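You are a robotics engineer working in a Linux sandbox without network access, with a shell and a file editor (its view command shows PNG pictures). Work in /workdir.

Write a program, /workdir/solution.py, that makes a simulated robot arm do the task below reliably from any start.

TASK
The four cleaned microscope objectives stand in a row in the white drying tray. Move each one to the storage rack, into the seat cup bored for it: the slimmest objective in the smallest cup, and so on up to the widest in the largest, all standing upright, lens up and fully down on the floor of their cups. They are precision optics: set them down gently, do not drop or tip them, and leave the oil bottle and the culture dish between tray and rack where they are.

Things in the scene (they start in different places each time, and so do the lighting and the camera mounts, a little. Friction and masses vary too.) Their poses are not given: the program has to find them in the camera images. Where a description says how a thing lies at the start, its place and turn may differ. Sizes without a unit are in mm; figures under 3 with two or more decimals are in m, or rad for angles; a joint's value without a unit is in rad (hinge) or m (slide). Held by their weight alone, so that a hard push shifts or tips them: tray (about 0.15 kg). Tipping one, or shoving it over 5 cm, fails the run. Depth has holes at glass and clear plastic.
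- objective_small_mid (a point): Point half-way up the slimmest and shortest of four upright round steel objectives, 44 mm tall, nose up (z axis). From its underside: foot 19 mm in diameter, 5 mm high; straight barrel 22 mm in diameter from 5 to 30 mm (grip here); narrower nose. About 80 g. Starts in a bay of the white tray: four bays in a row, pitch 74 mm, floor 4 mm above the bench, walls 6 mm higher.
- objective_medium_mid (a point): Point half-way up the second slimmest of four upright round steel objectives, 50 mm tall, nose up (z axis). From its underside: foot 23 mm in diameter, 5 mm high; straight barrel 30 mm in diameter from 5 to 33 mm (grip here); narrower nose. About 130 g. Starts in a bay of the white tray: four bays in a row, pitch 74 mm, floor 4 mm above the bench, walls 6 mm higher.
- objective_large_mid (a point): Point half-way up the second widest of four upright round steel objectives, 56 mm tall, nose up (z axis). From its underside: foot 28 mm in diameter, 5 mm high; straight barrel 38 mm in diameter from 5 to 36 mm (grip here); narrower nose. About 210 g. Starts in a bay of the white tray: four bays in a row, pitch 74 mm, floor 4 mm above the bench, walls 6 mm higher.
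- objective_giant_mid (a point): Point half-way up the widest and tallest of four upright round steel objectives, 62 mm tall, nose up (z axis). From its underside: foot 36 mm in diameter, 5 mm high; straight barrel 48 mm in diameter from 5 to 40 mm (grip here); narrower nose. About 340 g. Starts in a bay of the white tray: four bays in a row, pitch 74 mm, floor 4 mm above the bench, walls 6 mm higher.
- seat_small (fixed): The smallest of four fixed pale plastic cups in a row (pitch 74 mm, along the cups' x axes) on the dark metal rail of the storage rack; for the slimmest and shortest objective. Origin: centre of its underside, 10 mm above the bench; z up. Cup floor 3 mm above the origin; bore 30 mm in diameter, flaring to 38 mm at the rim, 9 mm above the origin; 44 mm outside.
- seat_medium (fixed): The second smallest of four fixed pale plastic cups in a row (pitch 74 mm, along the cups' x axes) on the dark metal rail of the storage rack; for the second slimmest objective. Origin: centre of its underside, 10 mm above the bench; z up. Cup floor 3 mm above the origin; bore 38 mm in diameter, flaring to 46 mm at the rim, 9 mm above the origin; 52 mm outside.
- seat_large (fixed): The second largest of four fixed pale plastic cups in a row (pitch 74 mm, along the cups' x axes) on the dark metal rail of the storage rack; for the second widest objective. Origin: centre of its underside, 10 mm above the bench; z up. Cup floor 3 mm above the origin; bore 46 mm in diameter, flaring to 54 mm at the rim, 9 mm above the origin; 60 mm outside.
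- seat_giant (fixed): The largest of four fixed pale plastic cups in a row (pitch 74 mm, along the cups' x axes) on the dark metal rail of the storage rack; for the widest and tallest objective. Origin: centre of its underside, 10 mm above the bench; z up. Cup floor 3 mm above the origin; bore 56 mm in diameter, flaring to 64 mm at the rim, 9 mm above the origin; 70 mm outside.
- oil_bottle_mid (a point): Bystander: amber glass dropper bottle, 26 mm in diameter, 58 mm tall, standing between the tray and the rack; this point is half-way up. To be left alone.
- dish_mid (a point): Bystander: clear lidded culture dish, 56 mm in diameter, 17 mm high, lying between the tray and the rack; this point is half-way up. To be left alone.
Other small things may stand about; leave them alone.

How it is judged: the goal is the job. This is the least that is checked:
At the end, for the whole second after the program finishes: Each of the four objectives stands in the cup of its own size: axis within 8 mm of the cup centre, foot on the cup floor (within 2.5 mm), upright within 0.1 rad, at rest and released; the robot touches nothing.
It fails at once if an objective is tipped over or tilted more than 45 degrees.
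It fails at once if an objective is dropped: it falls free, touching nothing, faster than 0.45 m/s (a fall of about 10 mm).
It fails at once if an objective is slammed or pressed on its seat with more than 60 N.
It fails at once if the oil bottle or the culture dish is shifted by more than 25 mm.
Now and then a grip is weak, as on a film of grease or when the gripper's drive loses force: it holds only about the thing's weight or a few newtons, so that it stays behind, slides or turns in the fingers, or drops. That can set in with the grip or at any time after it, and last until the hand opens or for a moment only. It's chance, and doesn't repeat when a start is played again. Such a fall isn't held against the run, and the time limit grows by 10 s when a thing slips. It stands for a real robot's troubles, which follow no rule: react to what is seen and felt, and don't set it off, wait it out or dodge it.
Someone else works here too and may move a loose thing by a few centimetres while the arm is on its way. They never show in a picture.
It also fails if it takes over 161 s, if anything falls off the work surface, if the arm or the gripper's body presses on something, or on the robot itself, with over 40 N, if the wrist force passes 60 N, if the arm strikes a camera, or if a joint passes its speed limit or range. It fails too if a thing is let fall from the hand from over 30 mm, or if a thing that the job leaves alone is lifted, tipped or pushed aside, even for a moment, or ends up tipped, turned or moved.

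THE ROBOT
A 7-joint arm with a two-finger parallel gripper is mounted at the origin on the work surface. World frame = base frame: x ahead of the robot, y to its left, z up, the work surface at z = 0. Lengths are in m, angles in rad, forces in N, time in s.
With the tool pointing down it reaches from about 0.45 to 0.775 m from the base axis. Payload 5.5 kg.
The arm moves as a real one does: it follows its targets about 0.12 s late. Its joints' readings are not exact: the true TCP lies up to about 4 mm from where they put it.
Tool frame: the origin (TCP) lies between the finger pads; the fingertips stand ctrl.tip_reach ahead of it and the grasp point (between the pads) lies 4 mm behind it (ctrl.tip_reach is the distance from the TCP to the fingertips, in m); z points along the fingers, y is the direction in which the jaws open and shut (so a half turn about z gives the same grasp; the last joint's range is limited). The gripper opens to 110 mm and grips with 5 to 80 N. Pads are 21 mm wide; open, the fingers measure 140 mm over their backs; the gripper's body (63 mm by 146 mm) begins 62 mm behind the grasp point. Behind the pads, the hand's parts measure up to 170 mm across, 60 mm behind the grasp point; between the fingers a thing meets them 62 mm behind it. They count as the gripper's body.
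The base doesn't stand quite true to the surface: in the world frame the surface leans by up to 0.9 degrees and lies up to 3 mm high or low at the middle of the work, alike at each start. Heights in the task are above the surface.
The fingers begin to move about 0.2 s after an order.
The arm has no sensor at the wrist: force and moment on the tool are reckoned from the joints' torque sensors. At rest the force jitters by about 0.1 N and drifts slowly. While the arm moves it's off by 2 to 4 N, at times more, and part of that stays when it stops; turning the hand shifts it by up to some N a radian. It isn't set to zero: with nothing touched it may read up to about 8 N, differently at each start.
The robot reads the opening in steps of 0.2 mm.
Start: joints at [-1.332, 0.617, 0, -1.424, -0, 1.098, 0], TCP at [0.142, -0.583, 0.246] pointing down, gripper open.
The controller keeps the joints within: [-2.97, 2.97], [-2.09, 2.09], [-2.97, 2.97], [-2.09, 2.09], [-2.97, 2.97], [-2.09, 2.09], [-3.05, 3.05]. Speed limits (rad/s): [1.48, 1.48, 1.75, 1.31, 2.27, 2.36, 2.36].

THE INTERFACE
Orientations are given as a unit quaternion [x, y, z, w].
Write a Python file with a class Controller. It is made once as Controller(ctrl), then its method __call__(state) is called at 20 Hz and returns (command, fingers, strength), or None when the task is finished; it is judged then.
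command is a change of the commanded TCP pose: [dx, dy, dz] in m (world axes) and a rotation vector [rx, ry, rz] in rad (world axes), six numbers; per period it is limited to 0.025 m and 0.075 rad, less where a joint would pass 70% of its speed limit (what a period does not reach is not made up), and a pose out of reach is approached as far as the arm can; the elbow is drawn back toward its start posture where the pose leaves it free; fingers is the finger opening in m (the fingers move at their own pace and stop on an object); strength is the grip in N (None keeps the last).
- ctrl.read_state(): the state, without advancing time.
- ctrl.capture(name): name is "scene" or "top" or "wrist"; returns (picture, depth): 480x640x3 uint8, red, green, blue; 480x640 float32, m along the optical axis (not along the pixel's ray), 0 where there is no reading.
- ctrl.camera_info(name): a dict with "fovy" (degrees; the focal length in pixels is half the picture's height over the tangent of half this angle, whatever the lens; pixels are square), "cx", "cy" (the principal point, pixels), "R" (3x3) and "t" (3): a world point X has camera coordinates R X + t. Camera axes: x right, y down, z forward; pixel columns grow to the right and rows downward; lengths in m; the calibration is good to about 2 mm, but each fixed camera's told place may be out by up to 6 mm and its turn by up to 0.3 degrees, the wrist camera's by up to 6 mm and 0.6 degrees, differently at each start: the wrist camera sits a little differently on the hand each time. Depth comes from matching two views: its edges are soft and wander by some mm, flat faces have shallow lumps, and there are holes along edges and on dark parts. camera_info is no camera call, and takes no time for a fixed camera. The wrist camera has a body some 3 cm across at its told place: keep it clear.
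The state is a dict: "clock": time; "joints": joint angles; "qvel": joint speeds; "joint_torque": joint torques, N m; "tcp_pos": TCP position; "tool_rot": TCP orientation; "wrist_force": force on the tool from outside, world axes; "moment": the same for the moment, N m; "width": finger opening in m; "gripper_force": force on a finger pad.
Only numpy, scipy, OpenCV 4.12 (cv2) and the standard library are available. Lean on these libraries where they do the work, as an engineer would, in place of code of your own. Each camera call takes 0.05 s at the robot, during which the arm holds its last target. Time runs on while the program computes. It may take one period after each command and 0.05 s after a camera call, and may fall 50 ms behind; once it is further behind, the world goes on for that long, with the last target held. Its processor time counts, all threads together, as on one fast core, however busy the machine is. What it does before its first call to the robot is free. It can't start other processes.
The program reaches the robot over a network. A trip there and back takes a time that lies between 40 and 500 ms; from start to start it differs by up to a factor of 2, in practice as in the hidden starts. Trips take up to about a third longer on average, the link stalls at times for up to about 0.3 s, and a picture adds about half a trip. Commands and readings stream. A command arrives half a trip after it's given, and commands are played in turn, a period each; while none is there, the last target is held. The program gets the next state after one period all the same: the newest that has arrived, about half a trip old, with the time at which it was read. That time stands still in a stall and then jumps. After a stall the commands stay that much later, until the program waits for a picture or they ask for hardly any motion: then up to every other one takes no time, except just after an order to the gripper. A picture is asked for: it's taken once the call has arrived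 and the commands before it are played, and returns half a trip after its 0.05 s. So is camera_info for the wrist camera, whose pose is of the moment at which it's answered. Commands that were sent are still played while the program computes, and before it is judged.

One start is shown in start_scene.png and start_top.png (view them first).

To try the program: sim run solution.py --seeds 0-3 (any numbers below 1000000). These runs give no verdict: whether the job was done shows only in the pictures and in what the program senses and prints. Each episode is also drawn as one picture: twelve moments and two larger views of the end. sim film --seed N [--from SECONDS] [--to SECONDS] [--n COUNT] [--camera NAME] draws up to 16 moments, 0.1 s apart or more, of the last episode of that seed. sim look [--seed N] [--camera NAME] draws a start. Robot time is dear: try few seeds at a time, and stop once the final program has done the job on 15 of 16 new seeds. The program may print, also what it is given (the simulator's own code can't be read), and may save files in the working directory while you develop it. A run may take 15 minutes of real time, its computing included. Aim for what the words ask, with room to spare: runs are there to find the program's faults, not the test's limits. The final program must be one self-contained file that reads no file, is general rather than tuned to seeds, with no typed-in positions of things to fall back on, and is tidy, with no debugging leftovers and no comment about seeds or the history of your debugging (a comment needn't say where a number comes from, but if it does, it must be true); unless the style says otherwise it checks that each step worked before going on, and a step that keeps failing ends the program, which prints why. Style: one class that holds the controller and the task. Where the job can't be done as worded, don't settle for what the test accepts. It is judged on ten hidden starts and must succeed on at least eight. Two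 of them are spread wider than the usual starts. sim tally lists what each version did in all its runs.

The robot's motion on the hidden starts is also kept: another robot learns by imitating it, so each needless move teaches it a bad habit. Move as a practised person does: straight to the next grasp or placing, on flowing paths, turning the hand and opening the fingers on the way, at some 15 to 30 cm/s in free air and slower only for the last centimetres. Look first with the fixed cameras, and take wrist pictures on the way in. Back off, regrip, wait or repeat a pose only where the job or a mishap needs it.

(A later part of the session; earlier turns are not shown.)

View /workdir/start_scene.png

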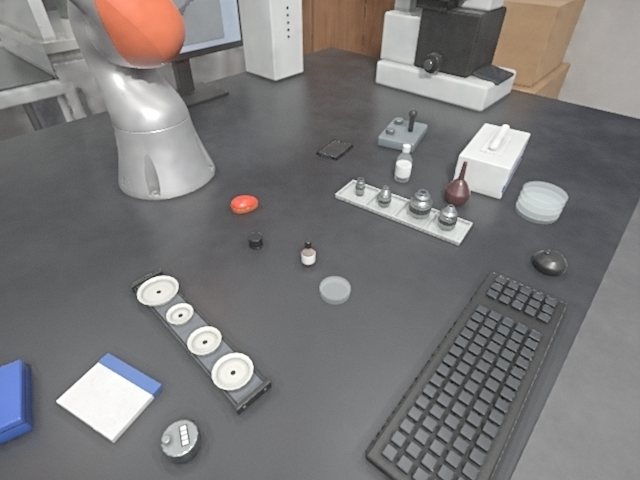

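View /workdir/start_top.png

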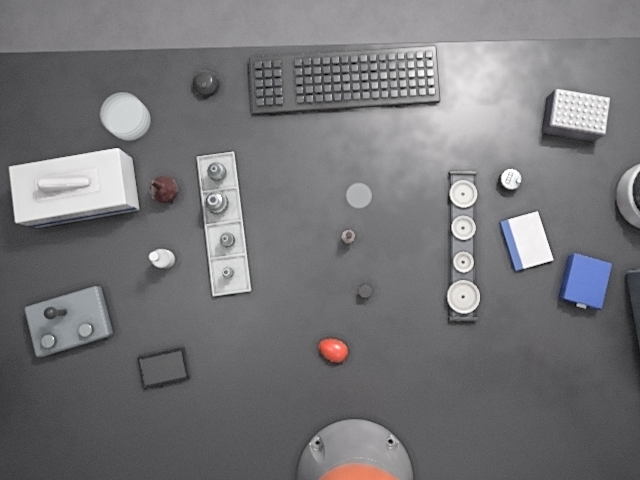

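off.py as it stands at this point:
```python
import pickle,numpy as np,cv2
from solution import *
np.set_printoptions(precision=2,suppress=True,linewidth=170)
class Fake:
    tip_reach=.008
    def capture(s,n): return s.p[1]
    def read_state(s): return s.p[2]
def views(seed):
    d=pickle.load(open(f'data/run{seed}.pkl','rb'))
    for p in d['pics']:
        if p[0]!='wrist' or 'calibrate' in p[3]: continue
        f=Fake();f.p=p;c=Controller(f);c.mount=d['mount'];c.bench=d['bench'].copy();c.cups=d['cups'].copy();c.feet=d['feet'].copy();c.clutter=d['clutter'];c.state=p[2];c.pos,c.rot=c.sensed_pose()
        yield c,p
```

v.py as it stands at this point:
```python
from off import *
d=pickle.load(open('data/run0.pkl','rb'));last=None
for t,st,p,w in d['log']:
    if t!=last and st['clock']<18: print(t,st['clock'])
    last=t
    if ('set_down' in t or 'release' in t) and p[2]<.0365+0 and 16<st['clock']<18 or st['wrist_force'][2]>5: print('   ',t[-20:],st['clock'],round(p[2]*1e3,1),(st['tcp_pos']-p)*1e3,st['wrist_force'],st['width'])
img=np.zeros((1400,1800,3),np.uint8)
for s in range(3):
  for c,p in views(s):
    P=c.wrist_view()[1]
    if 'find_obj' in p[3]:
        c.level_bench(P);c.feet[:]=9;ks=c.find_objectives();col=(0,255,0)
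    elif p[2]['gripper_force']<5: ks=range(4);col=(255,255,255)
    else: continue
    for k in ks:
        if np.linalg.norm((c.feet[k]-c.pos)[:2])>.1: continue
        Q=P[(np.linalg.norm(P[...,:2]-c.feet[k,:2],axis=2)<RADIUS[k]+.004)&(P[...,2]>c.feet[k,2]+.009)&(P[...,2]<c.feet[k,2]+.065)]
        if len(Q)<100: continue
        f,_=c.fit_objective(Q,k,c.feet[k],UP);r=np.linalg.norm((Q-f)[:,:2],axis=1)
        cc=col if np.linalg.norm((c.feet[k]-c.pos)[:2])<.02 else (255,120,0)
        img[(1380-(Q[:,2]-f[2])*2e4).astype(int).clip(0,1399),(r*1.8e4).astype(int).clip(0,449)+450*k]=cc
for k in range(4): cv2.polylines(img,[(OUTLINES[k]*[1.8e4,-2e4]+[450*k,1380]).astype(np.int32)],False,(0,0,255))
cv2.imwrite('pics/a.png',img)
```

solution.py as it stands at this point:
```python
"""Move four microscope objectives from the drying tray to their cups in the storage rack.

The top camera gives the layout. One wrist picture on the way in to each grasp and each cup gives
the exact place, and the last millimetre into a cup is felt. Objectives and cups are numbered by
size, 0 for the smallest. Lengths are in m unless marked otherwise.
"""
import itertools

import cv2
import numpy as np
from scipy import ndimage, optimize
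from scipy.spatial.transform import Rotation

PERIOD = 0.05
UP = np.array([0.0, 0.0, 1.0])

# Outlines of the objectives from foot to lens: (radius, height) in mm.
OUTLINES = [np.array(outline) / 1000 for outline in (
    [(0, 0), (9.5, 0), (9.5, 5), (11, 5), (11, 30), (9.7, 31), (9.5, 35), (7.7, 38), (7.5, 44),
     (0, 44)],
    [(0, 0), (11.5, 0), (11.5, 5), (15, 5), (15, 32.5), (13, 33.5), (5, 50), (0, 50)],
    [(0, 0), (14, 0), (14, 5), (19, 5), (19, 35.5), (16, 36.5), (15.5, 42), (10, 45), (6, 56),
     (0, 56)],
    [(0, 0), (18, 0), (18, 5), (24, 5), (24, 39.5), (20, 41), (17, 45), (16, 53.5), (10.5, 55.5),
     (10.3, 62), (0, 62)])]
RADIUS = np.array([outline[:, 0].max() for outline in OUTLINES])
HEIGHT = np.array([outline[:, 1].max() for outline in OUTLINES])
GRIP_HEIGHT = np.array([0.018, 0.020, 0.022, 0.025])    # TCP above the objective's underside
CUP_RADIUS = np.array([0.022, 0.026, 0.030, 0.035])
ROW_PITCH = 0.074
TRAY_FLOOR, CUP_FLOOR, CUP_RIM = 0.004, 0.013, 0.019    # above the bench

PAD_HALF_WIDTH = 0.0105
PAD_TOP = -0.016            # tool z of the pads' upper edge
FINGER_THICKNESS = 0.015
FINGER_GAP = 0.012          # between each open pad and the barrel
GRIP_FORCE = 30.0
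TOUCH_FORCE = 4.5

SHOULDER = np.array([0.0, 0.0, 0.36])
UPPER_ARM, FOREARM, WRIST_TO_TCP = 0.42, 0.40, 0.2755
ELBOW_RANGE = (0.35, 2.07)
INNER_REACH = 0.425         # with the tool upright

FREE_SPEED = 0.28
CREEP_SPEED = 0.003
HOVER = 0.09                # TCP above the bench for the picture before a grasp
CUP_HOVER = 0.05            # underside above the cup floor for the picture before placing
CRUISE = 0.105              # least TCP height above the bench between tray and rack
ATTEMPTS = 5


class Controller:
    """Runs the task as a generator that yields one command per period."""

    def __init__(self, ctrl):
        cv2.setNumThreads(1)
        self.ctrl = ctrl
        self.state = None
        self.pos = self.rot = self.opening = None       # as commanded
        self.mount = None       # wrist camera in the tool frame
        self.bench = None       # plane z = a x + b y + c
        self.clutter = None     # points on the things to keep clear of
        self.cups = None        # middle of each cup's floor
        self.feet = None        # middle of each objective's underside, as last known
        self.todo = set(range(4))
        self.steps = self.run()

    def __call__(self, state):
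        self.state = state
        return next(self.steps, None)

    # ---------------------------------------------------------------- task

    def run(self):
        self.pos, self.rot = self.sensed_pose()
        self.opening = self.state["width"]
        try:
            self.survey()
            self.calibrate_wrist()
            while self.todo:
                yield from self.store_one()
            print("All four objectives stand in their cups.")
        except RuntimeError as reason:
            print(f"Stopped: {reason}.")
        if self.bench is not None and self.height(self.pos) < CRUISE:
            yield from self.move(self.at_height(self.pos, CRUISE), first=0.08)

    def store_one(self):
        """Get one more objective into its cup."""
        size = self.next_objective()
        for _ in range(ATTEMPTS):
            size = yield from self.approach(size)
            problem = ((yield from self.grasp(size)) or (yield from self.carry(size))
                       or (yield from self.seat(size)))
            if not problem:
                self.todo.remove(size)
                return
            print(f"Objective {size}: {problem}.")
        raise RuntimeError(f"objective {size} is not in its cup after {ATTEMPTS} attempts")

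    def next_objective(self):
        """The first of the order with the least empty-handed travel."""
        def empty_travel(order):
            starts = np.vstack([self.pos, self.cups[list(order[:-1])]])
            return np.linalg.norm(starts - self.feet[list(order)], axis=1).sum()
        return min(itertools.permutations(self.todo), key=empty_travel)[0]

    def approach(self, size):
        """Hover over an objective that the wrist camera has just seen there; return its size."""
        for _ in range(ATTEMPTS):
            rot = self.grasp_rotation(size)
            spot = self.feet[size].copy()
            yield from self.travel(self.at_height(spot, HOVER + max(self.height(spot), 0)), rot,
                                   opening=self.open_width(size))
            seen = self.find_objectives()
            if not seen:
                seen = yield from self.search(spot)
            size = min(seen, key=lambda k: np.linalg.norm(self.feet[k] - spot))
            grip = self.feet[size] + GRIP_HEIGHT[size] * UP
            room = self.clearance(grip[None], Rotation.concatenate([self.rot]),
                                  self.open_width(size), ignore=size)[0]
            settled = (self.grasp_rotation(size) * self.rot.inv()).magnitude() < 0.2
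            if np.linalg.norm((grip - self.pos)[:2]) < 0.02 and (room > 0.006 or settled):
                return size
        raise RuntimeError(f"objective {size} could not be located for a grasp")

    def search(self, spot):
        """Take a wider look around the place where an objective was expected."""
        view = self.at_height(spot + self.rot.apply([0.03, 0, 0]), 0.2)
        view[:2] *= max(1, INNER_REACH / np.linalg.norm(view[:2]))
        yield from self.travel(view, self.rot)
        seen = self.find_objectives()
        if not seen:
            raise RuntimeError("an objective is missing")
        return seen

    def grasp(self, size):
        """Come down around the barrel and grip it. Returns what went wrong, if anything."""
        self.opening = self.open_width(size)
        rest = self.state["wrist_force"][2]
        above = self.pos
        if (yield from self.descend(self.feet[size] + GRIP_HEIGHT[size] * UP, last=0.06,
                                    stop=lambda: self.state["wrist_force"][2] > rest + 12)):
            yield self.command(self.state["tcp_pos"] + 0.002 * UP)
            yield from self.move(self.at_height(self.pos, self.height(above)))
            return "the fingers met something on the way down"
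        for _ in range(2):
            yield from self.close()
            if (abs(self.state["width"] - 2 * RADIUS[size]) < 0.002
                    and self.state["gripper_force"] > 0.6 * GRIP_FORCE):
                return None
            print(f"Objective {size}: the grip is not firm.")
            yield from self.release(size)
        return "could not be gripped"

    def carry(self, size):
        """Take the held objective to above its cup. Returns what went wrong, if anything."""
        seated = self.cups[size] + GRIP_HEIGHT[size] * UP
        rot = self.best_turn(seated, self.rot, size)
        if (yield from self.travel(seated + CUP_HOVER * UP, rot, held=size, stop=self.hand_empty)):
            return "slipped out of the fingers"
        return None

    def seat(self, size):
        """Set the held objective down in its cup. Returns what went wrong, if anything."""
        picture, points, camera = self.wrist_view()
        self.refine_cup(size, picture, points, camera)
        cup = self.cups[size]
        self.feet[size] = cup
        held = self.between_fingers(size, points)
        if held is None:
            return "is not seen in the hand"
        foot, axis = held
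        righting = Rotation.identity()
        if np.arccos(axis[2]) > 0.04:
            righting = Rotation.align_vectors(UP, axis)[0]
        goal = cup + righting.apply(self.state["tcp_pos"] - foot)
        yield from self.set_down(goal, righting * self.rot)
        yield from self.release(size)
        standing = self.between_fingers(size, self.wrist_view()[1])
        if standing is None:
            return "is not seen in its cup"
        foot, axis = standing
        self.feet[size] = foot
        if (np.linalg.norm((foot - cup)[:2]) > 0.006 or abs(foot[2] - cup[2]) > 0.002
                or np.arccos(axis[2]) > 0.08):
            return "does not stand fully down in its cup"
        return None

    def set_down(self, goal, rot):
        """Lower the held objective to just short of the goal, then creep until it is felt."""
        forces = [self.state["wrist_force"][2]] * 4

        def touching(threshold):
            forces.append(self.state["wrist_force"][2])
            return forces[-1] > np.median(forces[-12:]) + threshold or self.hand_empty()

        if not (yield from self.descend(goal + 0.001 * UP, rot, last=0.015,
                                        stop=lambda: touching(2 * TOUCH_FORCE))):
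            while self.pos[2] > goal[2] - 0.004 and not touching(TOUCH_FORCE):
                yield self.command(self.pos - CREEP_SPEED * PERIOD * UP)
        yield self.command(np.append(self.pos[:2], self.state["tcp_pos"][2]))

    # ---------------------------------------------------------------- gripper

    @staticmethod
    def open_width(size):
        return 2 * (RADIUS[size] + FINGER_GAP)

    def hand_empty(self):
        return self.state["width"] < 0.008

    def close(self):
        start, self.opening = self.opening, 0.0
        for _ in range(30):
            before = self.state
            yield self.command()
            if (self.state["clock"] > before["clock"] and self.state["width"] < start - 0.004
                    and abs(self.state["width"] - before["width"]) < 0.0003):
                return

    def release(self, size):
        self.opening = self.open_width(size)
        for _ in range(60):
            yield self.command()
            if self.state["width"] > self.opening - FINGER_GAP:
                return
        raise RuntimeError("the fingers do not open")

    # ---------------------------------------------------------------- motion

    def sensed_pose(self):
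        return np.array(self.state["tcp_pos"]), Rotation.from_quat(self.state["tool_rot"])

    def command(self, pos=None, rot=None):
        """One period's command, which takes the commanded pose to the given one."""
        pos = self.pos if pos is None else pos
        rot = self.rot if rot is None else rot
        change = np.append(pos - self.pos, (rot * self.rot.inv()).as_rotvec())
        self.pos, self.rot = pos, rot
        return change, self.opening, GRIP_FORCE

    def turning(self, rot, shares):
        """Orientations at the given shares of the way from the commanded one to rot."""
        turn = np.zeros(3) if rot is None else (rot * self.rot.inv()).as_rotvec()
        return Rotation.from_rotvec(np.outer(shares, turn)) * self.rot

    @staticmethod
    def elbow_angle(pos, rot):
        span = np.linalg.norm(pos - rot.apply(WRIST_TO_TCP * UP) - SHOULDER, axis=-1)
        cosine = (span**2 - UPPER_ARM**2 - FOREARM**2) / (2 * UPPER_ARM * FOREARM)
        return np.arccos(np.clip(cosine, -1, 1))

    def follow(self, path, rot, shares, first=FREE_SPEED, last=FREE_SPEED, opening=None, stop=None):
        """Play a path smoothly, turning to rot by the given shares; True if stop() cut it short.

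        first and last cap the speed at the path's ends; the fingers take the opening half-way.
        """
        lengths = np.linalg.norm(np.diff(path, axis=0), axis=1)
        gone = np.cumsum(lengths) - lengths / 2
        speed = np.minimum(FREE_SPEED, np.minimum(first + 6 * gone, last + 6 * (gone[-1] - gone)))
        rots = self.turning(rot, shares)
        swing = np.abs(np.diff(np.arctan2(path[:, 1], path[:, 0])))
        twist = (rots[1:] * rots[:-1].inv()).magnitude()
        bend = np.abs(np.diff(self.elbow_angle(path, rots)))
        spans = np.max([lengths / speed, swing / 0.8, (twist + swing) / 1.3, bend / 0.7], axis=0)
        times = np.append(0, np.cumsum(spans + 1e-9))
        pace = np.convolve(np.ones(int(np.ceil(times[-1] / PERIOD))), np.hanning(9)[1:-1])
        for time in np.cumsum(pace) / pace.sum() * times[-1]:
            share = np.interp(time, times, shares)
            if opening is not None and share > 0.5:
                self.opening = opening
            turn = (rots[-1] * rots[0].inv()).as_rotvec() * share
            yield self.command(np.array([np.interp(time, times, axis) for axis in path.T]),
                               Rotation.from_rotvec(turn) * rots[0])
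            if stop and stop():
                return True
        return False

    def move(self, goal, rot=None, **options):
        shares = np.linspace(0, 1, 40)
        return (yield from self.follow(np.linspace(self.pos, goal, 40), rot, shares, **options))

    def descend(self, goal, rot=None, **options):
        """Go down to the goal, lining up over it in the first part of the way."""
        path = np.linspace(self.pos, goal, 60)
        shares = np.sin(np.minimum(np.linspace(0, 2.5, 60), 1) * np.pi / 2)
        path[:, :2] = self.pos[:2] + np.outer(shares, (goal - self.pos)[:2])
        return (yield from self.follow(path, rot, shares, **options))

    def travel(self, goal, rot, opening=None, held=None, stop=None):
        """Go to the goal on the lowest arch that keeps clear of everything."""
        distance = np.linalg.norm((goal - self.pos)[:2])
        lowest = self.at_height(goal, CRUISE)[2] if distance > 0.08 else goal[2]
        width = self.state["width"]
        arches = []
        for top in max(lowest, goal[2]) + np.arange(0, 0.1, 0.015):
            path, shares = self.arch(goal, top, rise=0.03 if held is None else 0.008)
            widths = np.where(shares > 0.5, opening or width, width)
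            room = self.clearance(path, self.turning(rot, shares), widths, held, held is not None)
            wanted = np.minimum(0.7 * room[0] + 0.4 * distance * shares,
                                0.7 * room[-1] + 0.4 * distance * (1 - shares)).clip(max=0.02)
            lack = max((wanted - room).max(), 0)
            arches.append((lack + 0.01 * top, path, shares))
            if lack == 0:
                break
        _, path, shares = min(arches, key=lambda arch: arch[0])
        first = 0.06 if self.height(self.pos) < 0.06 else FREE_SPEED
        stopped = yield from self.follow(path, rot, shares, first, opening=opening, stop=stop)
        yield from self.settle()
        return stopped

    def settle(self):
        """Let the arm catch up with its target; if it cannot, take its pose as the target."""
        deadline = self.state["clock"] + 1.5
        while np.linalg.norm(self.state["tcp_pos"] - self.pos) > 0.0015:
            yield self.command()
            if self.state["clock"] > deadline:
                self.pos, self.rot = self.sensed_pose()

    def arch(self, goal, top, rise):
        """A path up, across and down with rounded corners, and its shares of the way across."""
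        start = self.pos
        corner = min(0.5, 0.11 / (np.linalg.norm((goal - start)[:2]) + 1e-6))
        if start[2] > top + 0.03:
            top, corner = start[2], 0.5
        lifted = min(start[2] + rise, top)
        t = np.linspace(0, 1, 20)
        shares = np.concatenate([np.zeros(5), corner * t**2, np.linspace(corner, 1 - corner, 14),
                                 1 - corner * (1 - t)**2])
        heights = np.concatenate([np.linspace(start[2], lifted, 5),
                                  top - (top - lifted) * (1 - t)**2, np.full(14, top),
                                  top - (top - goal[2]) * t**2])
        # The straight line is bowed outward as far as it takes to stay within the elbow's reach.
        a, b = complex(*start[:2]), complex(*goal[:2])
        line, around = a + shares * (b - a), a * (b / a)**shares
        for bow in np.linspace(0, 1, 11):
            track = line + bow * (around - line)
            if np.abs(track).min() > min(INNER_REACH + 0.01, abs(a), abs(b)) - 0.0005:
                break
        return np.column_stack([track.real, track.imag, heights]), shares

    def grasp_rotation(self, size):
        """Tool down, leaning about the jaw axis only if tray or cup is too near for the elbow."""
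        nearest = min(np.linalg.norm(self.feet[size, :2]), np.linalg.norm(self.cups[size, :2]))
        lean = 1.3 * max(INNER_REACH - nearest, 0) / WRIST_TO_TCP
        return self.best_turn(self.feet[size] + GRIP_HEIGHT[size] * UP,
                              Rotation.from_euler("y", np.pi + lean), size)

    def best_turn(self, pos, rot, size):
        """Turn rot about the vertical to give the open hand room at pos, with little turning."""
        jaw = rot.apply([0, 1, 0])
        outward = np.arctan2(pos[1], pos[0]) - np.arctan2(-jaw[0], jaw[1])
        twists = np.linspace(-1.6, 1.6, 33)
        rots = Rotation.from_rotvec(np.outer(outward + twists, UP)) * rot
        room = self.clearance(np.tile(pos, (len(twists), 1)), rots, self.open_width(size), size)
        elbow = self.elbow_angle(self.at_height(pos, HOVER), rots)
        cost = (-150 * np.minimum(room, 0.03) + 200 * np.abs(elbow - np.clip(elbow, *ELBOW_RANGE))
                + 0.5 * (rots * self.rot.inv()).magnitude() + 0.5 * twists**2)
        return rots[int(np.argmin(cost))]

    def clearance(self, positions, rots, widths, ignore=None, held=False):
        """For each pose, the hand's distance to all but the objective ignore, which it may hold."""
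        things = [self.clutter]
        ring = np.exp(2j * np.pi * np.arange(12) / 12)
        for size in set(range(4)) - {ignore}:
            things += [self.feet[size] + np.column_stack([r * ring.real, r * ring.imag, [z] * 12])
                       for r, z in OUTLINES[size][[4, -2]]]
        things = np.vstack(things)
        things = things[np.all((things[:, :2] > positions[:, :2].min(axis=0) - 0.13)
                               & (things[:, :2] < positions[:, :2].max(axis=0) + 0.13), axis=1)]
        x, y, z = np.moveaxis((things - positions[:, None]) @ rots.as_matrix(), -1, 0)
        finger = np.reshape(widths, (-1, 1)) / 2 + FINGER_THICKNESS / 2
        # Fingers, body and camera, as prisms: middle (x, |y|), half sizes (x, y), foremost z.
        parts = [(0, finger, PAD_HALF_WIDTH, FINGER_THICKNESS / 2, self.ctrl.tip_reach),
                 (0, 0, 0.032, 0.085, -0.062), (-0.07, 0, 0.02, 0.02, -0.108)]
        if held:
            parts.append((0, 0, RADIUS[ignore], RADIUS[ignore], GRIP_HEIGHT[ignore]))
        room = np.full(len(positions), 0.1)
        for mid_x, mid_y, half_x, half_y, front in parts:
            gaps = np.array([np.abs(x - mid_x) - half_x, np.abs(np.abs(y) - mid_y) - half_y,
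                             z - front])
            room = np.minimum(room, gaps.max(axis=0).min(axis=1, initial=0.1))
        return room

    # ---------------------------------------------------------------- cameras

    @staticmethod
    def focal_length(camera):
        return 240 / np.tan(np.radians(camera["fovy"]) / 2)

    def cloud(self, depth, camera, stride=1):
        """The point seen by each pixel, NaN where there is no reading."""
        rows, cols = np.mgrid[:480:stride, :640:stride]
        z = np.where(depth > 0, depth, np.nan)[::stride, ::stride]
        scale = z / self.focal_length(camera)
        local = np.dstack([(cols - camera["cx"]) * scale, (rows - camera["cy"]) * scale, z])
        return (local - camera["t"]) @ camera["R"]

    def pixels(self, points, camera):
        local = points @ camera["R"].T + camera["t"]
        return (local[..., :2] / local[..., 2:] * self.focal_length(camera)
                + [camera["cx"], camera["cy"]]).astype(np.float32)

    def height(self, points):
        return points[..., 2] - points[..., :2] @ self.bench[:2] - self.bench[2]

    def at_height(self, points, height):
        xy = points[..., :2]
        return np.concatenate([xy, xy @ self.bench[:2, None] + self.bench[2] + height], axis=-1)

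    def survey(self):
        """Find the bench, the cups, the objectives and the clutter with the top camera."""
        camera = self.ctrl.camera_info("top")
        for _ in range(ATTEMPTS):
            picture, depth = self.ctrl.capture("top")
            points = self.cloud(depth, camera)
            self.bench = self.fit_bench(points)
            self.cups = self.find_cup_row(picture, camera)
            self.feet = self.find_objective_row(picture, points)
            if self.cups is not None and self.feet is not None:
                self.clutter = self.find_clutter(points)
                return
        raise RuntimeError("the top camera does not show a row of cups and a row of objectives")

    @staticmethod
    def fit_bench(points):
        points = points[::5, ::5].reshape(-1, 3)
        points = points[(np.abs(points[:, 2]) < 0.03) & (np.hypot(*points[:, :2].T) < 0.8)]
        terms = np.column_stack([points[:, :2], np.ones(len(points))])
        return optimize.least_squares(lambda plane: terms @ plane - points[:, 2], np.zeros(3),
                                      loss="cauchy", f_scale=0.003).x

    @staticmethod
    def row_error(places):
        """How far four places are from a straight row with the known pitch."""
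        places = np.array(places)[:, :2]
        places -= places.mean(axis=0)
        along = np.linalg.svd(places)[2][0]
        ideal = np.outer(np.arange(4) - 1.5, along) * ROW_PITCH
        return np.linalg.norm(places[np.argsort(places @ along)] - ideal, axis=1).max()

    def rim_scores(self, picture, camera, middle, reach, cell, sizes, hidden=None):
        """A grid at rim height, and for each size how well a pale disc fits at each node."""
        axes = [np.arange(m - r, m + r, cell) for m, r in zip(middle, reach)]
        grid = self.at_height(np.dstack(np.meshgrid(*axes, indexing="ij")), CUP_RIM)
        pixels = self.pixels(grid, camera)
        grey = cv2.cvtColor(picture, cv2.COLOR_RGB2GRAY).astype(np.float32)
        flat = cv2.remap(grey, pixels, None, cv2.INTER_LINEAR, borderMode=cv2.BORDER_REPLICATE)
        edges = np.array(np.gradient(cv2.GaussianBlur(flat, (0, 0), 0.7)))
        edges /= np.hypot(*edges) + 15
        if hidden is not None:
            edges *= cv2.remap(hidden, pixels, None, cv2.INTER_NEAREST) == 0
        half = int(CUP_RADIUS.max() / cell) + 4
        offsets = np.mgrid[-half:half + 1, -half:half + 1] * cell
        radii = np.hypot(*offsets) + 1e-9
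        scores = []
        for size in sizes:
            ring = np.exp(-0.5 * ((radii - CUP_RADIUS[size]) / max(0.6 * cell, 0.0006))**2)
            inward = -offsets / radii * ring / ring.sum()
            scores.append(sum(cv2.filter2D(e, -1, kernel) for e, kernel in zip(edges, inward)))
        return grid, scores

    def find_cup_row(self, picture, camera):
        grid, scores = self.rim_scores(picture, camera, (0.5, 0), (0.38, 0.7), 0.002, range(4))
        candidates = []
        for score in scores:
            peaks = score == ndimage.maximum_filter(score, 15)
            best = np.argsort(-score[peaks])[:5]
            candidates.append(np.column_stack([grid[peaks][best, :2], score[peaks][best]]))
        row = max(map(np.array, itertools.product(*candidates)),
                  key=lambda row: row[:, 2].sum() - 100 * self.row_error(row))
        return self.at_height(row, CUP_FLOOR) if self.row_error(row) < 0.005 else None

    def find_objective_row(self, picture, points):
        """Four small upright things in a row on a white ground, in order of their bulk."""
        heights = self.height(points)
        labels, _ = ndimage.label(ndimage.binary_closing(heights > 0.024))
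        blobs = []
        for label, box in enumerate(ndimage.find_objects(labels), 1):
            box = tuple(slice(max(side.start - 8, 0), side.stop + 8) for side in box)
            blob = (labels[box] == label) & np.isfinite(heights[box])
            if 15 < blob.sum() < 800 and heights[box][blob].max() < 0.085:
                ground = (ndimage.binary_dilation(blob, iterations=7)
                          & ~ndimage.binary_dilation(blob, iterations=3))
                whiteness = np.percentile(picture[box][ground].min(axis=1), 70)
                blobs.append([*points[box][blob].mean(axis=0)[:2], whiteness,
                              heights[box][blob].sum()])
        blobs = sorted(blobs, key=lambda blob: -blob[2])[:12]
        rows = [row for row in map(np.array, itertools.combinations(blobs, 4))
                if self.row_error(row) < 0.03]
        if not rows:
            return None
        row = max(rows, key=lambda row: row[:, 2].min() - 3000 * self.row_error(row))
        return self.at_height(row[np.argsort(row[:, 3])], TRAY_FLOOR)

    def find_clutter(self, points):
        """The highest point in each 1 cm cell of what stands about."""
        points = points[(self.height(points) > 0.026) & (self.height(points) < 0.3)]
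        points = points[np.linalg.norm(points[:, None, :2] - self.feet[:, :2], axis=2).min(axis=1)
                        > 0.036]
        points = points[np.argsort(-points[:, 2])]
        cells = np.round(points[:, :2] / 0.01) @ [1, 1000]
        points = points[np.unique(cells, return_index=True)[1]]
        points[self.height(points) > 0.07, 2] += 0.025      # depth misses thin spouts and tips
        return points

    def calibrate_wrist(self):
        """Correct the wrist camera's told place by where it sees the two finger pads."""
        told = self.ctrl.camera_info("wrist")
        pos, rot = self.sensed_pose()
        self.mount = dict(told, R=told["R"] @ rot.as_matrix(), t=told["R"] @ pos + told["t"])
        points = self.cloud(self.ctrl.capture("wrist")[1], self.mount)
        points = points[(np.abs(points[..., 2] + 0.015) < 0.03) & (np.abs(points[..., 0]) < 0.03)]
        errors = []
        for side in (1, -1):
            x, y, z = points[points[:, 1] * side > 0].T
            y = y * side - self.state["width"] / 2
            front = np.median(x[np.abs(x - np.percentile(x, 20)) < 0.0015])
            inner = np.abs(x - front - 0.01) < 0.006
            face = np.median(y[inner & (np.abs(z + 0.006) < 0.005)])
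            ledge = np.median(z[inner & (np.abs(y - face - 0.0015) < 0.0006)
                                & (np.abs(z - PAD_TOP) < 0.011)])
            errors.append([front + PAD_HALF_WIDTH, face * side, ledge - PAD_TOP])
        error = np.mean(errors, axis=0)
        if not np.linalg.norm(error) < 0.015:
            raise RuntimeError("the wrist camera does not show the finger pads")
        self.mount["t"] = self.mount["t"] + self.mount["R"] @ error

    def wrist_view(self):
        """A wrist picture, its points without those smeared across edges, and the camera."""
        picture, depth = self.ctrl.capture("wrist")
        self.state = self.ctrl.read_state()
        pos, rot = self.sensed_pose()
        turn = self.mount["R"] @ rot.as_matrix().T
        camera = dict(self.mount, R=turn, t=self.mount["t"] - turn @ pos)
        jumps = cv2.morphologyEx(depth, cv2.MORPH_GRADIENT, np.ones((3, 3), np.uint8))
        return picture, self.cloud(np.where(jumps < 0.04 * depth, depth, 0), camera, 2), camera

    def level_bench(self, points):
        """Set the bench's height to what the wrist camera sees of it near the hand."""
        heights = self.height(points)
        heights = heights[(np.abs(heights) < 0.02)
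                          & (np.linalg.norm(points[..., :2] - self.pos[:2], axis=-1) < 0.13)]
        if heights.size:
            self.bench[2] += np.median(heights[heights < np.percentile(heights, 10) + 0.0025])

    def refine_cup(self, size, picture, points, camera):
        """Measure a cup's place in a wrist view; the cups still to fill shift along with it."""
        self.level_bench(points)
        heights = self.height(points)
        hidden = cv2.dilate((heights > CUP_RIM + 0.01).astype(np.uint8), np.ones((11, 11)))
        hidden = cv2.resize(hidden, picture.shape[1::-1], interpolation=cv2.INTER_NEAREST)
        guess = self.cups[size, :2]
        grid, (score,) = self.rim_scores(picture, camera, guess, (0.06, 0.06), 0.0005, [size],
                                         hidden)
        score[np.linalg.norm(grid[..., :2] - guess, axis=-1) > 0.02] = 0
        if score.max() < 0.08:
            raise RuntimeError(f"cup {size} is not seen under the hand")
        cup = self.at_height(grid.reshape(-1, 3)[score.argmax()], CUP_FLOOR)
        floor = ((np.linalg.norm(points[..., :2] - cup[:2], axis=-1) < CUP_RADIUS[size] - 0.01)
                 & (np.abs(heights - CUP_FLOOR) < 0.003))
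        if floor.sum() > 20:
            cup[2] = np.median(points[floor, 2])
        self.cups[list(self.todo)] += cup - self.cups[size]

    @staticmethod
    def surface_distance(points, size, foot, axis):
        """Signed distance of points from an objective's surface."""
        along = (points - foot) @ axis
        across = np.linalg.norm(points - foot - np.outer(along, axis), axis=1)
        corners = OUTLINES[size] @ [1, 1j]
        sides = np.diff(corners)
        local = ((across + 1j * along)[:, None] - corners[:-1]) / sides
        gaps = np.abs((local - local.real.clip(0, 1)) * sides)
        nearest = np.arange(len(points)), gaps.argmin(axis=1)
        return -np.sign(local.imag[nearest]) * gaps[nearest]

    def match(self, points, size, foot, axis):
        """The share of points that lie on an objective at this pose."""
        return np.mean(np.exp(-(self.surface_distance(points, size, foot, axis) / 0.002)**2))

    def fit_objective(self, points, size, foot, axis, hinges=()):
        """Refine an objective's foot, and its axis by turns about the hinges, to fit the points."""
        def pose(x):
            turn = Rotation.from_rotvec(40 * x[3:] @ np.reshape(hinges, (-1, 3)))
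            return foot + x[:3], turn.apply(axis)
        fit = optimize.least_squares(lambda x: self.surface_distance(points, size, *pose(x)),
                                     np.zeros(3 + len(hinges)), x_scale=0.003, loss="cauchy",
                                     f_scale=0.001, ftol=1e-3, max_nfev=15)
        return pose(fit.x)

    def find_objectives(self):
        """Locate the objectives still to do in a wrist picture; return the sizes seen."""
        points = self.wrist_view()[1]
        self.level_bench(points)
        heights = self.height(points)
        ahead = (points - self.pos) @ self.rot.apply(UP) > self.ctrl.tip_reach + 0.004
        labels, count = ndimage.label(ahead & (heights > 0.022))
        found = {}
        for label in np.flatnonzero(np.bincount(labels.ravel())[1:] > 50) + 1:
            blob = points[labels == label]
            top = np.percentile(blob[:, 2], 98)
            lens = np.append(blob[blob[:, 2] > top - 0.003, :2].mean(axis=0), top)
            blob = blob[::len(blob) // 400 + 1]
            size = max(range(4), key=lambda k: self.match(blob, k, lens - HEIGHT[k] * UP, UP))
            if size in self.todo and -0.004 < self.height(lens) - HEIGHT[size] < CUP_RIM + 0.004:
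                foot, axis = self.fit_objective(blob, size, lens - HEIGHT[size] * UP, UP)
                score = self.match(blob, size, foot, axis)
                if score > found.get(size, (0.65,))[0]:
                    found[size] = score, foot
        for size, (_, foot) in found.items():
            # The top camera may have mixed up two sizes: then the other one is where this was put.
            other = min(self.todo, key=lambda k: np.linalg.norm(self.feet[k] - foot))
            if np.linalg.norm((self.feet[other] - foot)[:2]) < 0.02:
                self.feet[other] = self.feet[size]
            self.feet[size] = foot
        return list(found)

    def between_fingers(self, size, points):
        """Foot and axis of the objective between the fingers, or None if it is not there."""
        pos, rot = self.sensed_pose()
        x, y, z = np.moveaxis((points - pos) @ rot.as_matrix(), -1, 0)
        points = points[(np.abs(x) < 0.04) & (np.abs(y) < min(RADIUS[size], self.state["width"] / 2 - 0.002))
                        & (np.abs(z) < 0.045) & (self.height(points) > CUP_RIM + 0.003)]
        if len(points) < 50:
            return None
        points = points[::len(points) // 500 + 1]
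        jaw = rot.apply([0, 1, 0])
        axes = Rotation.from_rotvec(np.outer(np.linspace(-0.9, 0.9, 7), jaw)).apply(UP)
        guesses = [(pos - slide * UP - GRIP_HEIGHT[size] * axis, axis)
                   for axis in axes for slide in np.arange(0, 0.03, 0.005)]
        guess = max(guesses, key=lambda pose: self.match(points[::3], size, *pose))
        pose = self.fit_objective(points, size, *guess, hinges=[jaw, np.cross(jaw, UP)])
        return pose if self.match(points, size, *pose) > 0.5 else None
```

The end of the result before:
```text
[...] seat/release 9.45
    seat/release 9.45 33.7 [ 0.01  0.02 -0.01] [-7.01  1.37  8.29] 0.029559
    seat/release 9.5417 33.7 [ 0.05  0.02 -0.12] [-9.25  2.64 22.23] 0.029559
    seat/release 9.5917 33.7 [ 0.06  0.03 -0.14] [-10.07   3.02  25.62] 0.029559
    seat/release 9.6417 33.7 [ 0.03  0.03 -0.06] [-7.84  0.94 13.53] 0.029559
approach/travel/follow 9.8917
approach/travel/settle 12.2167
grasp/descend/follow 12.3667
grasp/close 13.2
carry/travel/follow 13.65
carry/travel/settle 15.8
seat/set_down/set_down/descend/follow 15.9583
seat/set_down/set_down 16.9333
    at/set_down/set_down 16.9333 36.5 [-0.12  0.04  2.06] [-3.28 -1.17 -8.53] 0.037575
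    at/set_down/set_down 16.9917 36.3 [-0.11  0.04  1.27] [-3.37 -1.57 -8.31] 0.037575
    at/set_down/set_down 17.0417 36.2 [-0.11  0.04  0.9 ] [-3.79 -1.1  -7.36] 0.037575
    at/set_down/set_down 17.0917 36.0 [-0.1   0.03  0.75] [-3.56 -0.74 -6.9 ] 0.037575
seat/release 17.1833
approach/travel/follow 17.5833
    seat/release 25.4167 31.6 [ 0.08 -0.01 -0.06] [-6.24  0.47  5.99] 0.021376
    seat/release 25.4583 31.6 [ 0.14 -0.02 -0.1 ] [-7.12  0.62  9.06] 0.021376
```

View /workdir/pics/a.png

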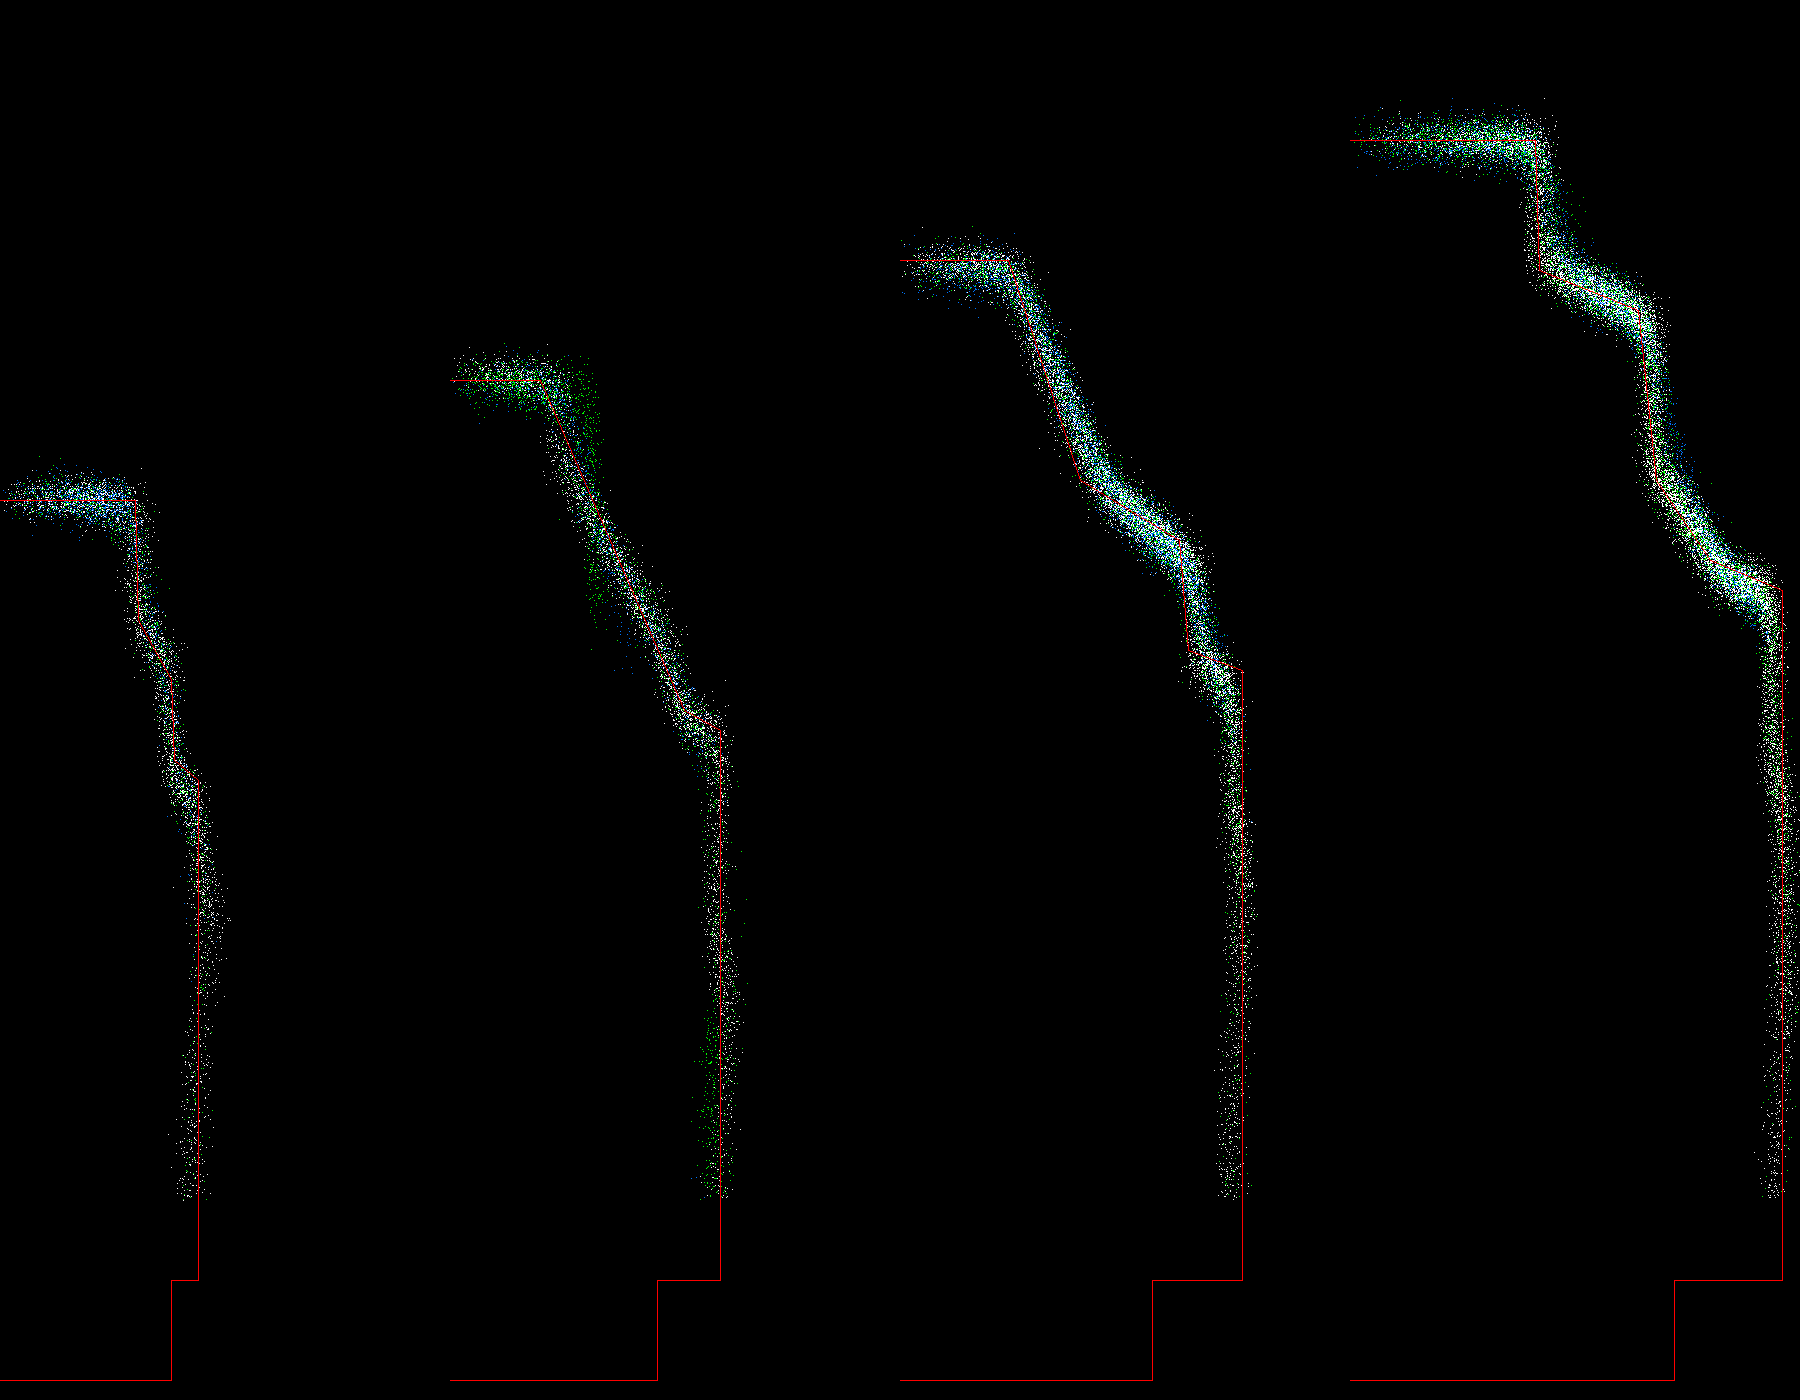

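```bash
cd /workdir; python3 - <<'E'
s=open('solution.py').read()
a=s.index("# Outlines of");b=s.index("GRIP_HEIGHT =")
s=s[:a]+'''# Outlines of the objectives from foot to lens, as the depth camera sees them: (radius, height), mm.
OUTLINES = [np.array(outline) / 1000 for outline in (
    [(0, 0), (9.5, 0), (9.5, 5), (10.8, 5), (11, 27), (9.8, 30.5), (9.3, 35), (7.9, 38),
     (7.3, 43.8), (0, 44)],
    [(0, 0), (11.5, 0), (11.5, 5), (14.6, 5), (14.8, 31.5), (13, 33.8), (5, 50), (0, 50)],
    [(0, 0), (14, 0), (14, 5), (18.5, 5), (18.7, 33.5), (16.8, 37), (15.8, 42), (10.8, 45.8),
     (6, 56), (0, 56)],
    [(0, 0), (18, 0), (18, 5), (23.6, 5), (23.6, 39), (20, 41.3), (17, 45.5), (16, 53.5),
     (10.7, 56), (10.2, 62), (0, 62)])]
RADIUS = np.array([0.011, 0.015, 0.019, 0.024])
HEIGHT = np.array([0.044, 0.050, 0.056, 0.062])
'''+s[b:]
s=s.replace("CREEP_SPEED = 0.003","CREEP_SPEED = 0.002")
s=s.replace("""            while self.pos[2] > goal[2] - 0.004 and not touching(TOUCH_FORCE):
                yield self.command(self.pos - CREEP_SPEED * PERIOD * UP)
""","""            clock = None
            while self.pos[2] > goal[2] - 0.004 and not touching(TOUCH_FORCE):
                fresh, clock = self.state["clock"] != clock, self.state["clock"]
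                yield self.command(self.pos - fresh * CREEP_SPEED * PERIOD * UP)
""")
s=s.replace("""        points = self.wrist_view()[1]
        self.level_bench(points)
        heights""","""        _, points, camera = self.wrist_view()
        self.level_bench(points)
        heights""")
s=s.replace("""                if score > found.get(size, (0.65,))[0]:
""","""                expected = np.linalg.norm(self.feet[list(self.todo)] - foot, axis=1).min() < within
                if (score > found.get(size, (0.75,))[0] and expected
                        and self.hole_share(points, camera, size, foot, axis) < 0.15):
""").replace("def find_objectives(self):","def find_objectives(self, within=0.06):").replace("""        seen = self.find_objectives()
        if not seen:
            raise""","""        seen = self.find_objectives(within=0.3)
        if not seen:
            raise""")
s=s.replace("""    def find_objectives(""",'''    def hole_share(self, points, camera, size, foot, axis):
        """How much of an objective's axis has no depth in front of it: much, if it is glass."""
        line = foot + np.outer(np.linspace(0.3, 0.95, 40) * HEIGHT[size], axis)
        cols, rows = self.pixels(line, camera).T / 2
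        return ndimage.map_coordinates(np.isnan(points[..., 2]) * 1.0, [rows, cols], order=1,
                                       cval=1).mean()

    def find_objectives(''')
open('solution.py','w').write(s)
E
cat > v.py <<'E'
from off import *
import sys
oh=Controller.hole_share;om=Controller.match
def m(s,*a): s.m=om(s,*a);return s.m
def h(s,*a): r=oh(s,*a);print('    cand',a[2],a[3],'h %.1f m %.2f holes %.2f'%(s.height(a[3])*1e3,s.m,r));return r
Controller.hole_share=h;Controller.match=m
for s in map(int,sys.argv[1:]):
  for c,p in views(s):
    if 'find_obj' in p[3]: c.find_objectives(9)
    else:
        k=np.linalg.norm((c.cups-c.pos)[:,:2],axis=1).argmin();r=c.between_fingers(k,c.wrist_view()[1]);print(k,c.rot.inv().apply(r[0]-c.pos)*1e3,c.rot.inv().apply(r[1])*1e3,round(c.m,2))
E
python3 v.py 0 1 2
```

```text
    cand 2 [0.46 0.24 0.  ] h 4.9 m 0.92 holes 0.19
    cand 1 [0.38 0.22 0.  ] h 4.4 m 0.94 holes 0.00
1 [-0.41 -0.1  20.24] [  18.14    0.21 -999.84] 0.94
1 [-1.   -0.15 20.15] [  36.4    16.32 -999.2 ] 0.94
    cand 1 [ 0.53  0.25 -0.01] h -1.2 m 0.88 holes 0.00
    cand 2 [0.46 0.24 0.  ] h 4.3 m 0.93 holes 0.16
2 [ 0.4   0.57 22.65] [ -10.4   -15.97 -999.82] 0.93
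2 [ 0.92  0.17 22.92] [ -53.31   -0.13 -998.58] 0.94
    cand 3 [0.61 0.27 0.  ] h 4.5 m 0.90 holes 0.00
    cand 0 [0.53 0.25 0.  ] h 4.2 m 0.94 holes 0.00
0 [-0.04 -0.14 17.64] [   9.92    3.52 -999.94] 0.95
0 [-0.1   0.11 17.64] [  11.05    9.62 -999.89] 0.94
    cand 3 [0.61 0.27 0.  ] h 4.0 m 0.92 holes 0.06
3 [-0.03  0.2  24.82] [    1.21    -1.33 -1000.  ] 0.94
3 [ 0.33  0.24 24.94] [  -5.4     0.86 -999.99] 0.94
    cand 2 [ 0.57 -0.11  0.  ] h 4.0 m 0.93 holes 0.00
    cand 0 [ 0.51 -0.17  0.  ] h 4.4 m 0.94 holes 0.00
0 [ 0.5  -0.42 17.65] [  -8.23   15.9  -999.84] 0.94
0 [ 0.82 -0.72 17.68] [ -18.63   35.61 -999.19] 0.95
    cand 1 [ 0.67 -0.01  0.  ] h 4.1 m 0.94 holes 0.00
    cand 3 [ 0.62 -0.05  0.  ] h 4.3 m 0.93 holes 0.01
3 [ 0.63  0.02 25.16] [ -14.62    3.44 -999.89] 0.93
3 [ 0.8  -0.17 25.11] [ -17.56    3.51 -999.84] 0.94
    cand 1 [ 0.67 -0.01  0.  ] h 3.8 m 0.91 holes 0.95
    cand 2 [ 0.57 -0.11  0.  ] h 4.1 m 0.94 holes 0.00
2 [ 0.71 -0.46 22.54] [ -22.04   11.45 -999.69] 0.94
2 [ 0.76 -0.33 22.9 ] [ -52.58   21.61 -998.38] 0.94
    cand 1 [ 0.49 -0.01  0.01] h 8.0 m 0.81 holes 0.26
    cand 1 [ 0.49 -0.01  0.01] h 8.0 m 0.86 holes 0.18
    cand 1 [ 0.49 -0.01  0.01] h 8.2 m 0.82 holes 0.09
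    cand 1 [ 0.49 -0.01  0.01] h 7.9 m 0.80 holes 0.08
    cand 1 [ 0.49 -0.01  0.01] h 8.0 m 0.84 holes 0.14
    cand 2 [0.53 0.07 0.  ] h 4.8 m 0.93 holes 0.00
    cand 1 [ 0.48 -0.01  0.01] h 8.9 m 0.76 holes 0.61
    cand 1 [0.47 0.12 0.  ] h 4.5 m 0.92 holes 0.11
1 [-1.07 -0.7  19.64] [  36.79   10.85 -999.26] 0.93
1 [-0.97 -0.15 19.74] [  30.1     2.71 -999.54] 0.93
    cand 3 [ 0.65 -0.    0.  ] h 5.0 m 0.91 holes 0.01
    cand 0 [0.6  0.04 0.  ] h 4.8 m 0.93 holes 0.00
    cand 2 [0.53 0.07 0.  ] h 4.5 m 0.93 holes 0.00
2 [ 0.1  -0.77 22.46] [   3.11   15.21 -999.88] 0.94
2 [ 0.28 -0.8  22.41] [  -0.9    19.3  -999.81] 0.94
    cand 3 [ 0.65 -0.    0.  ] h 4.9 m 0.90 holes 0.00
    cand 0 [0.59 0.04 0.  ] h 4.6 m 0.95 holes 0.00
0 [-0.04 -0.73 17.55] [  10.72   16.23 -999.81] 0.94
0 [-0.39 -0.74 17.47] [  18.61   20.59 -999.61] 0.94
    cand 3 [ 0.65 -0.    0.  ] h 4.7 m 0.92 holes 0.06
3 [-0.67 -0.79 24.76] [  11.22   16.04 -999.81] 0.94
3 [-0.39 -0.62 24.69] [   5.62   15.37 -999.87] 0.94
```

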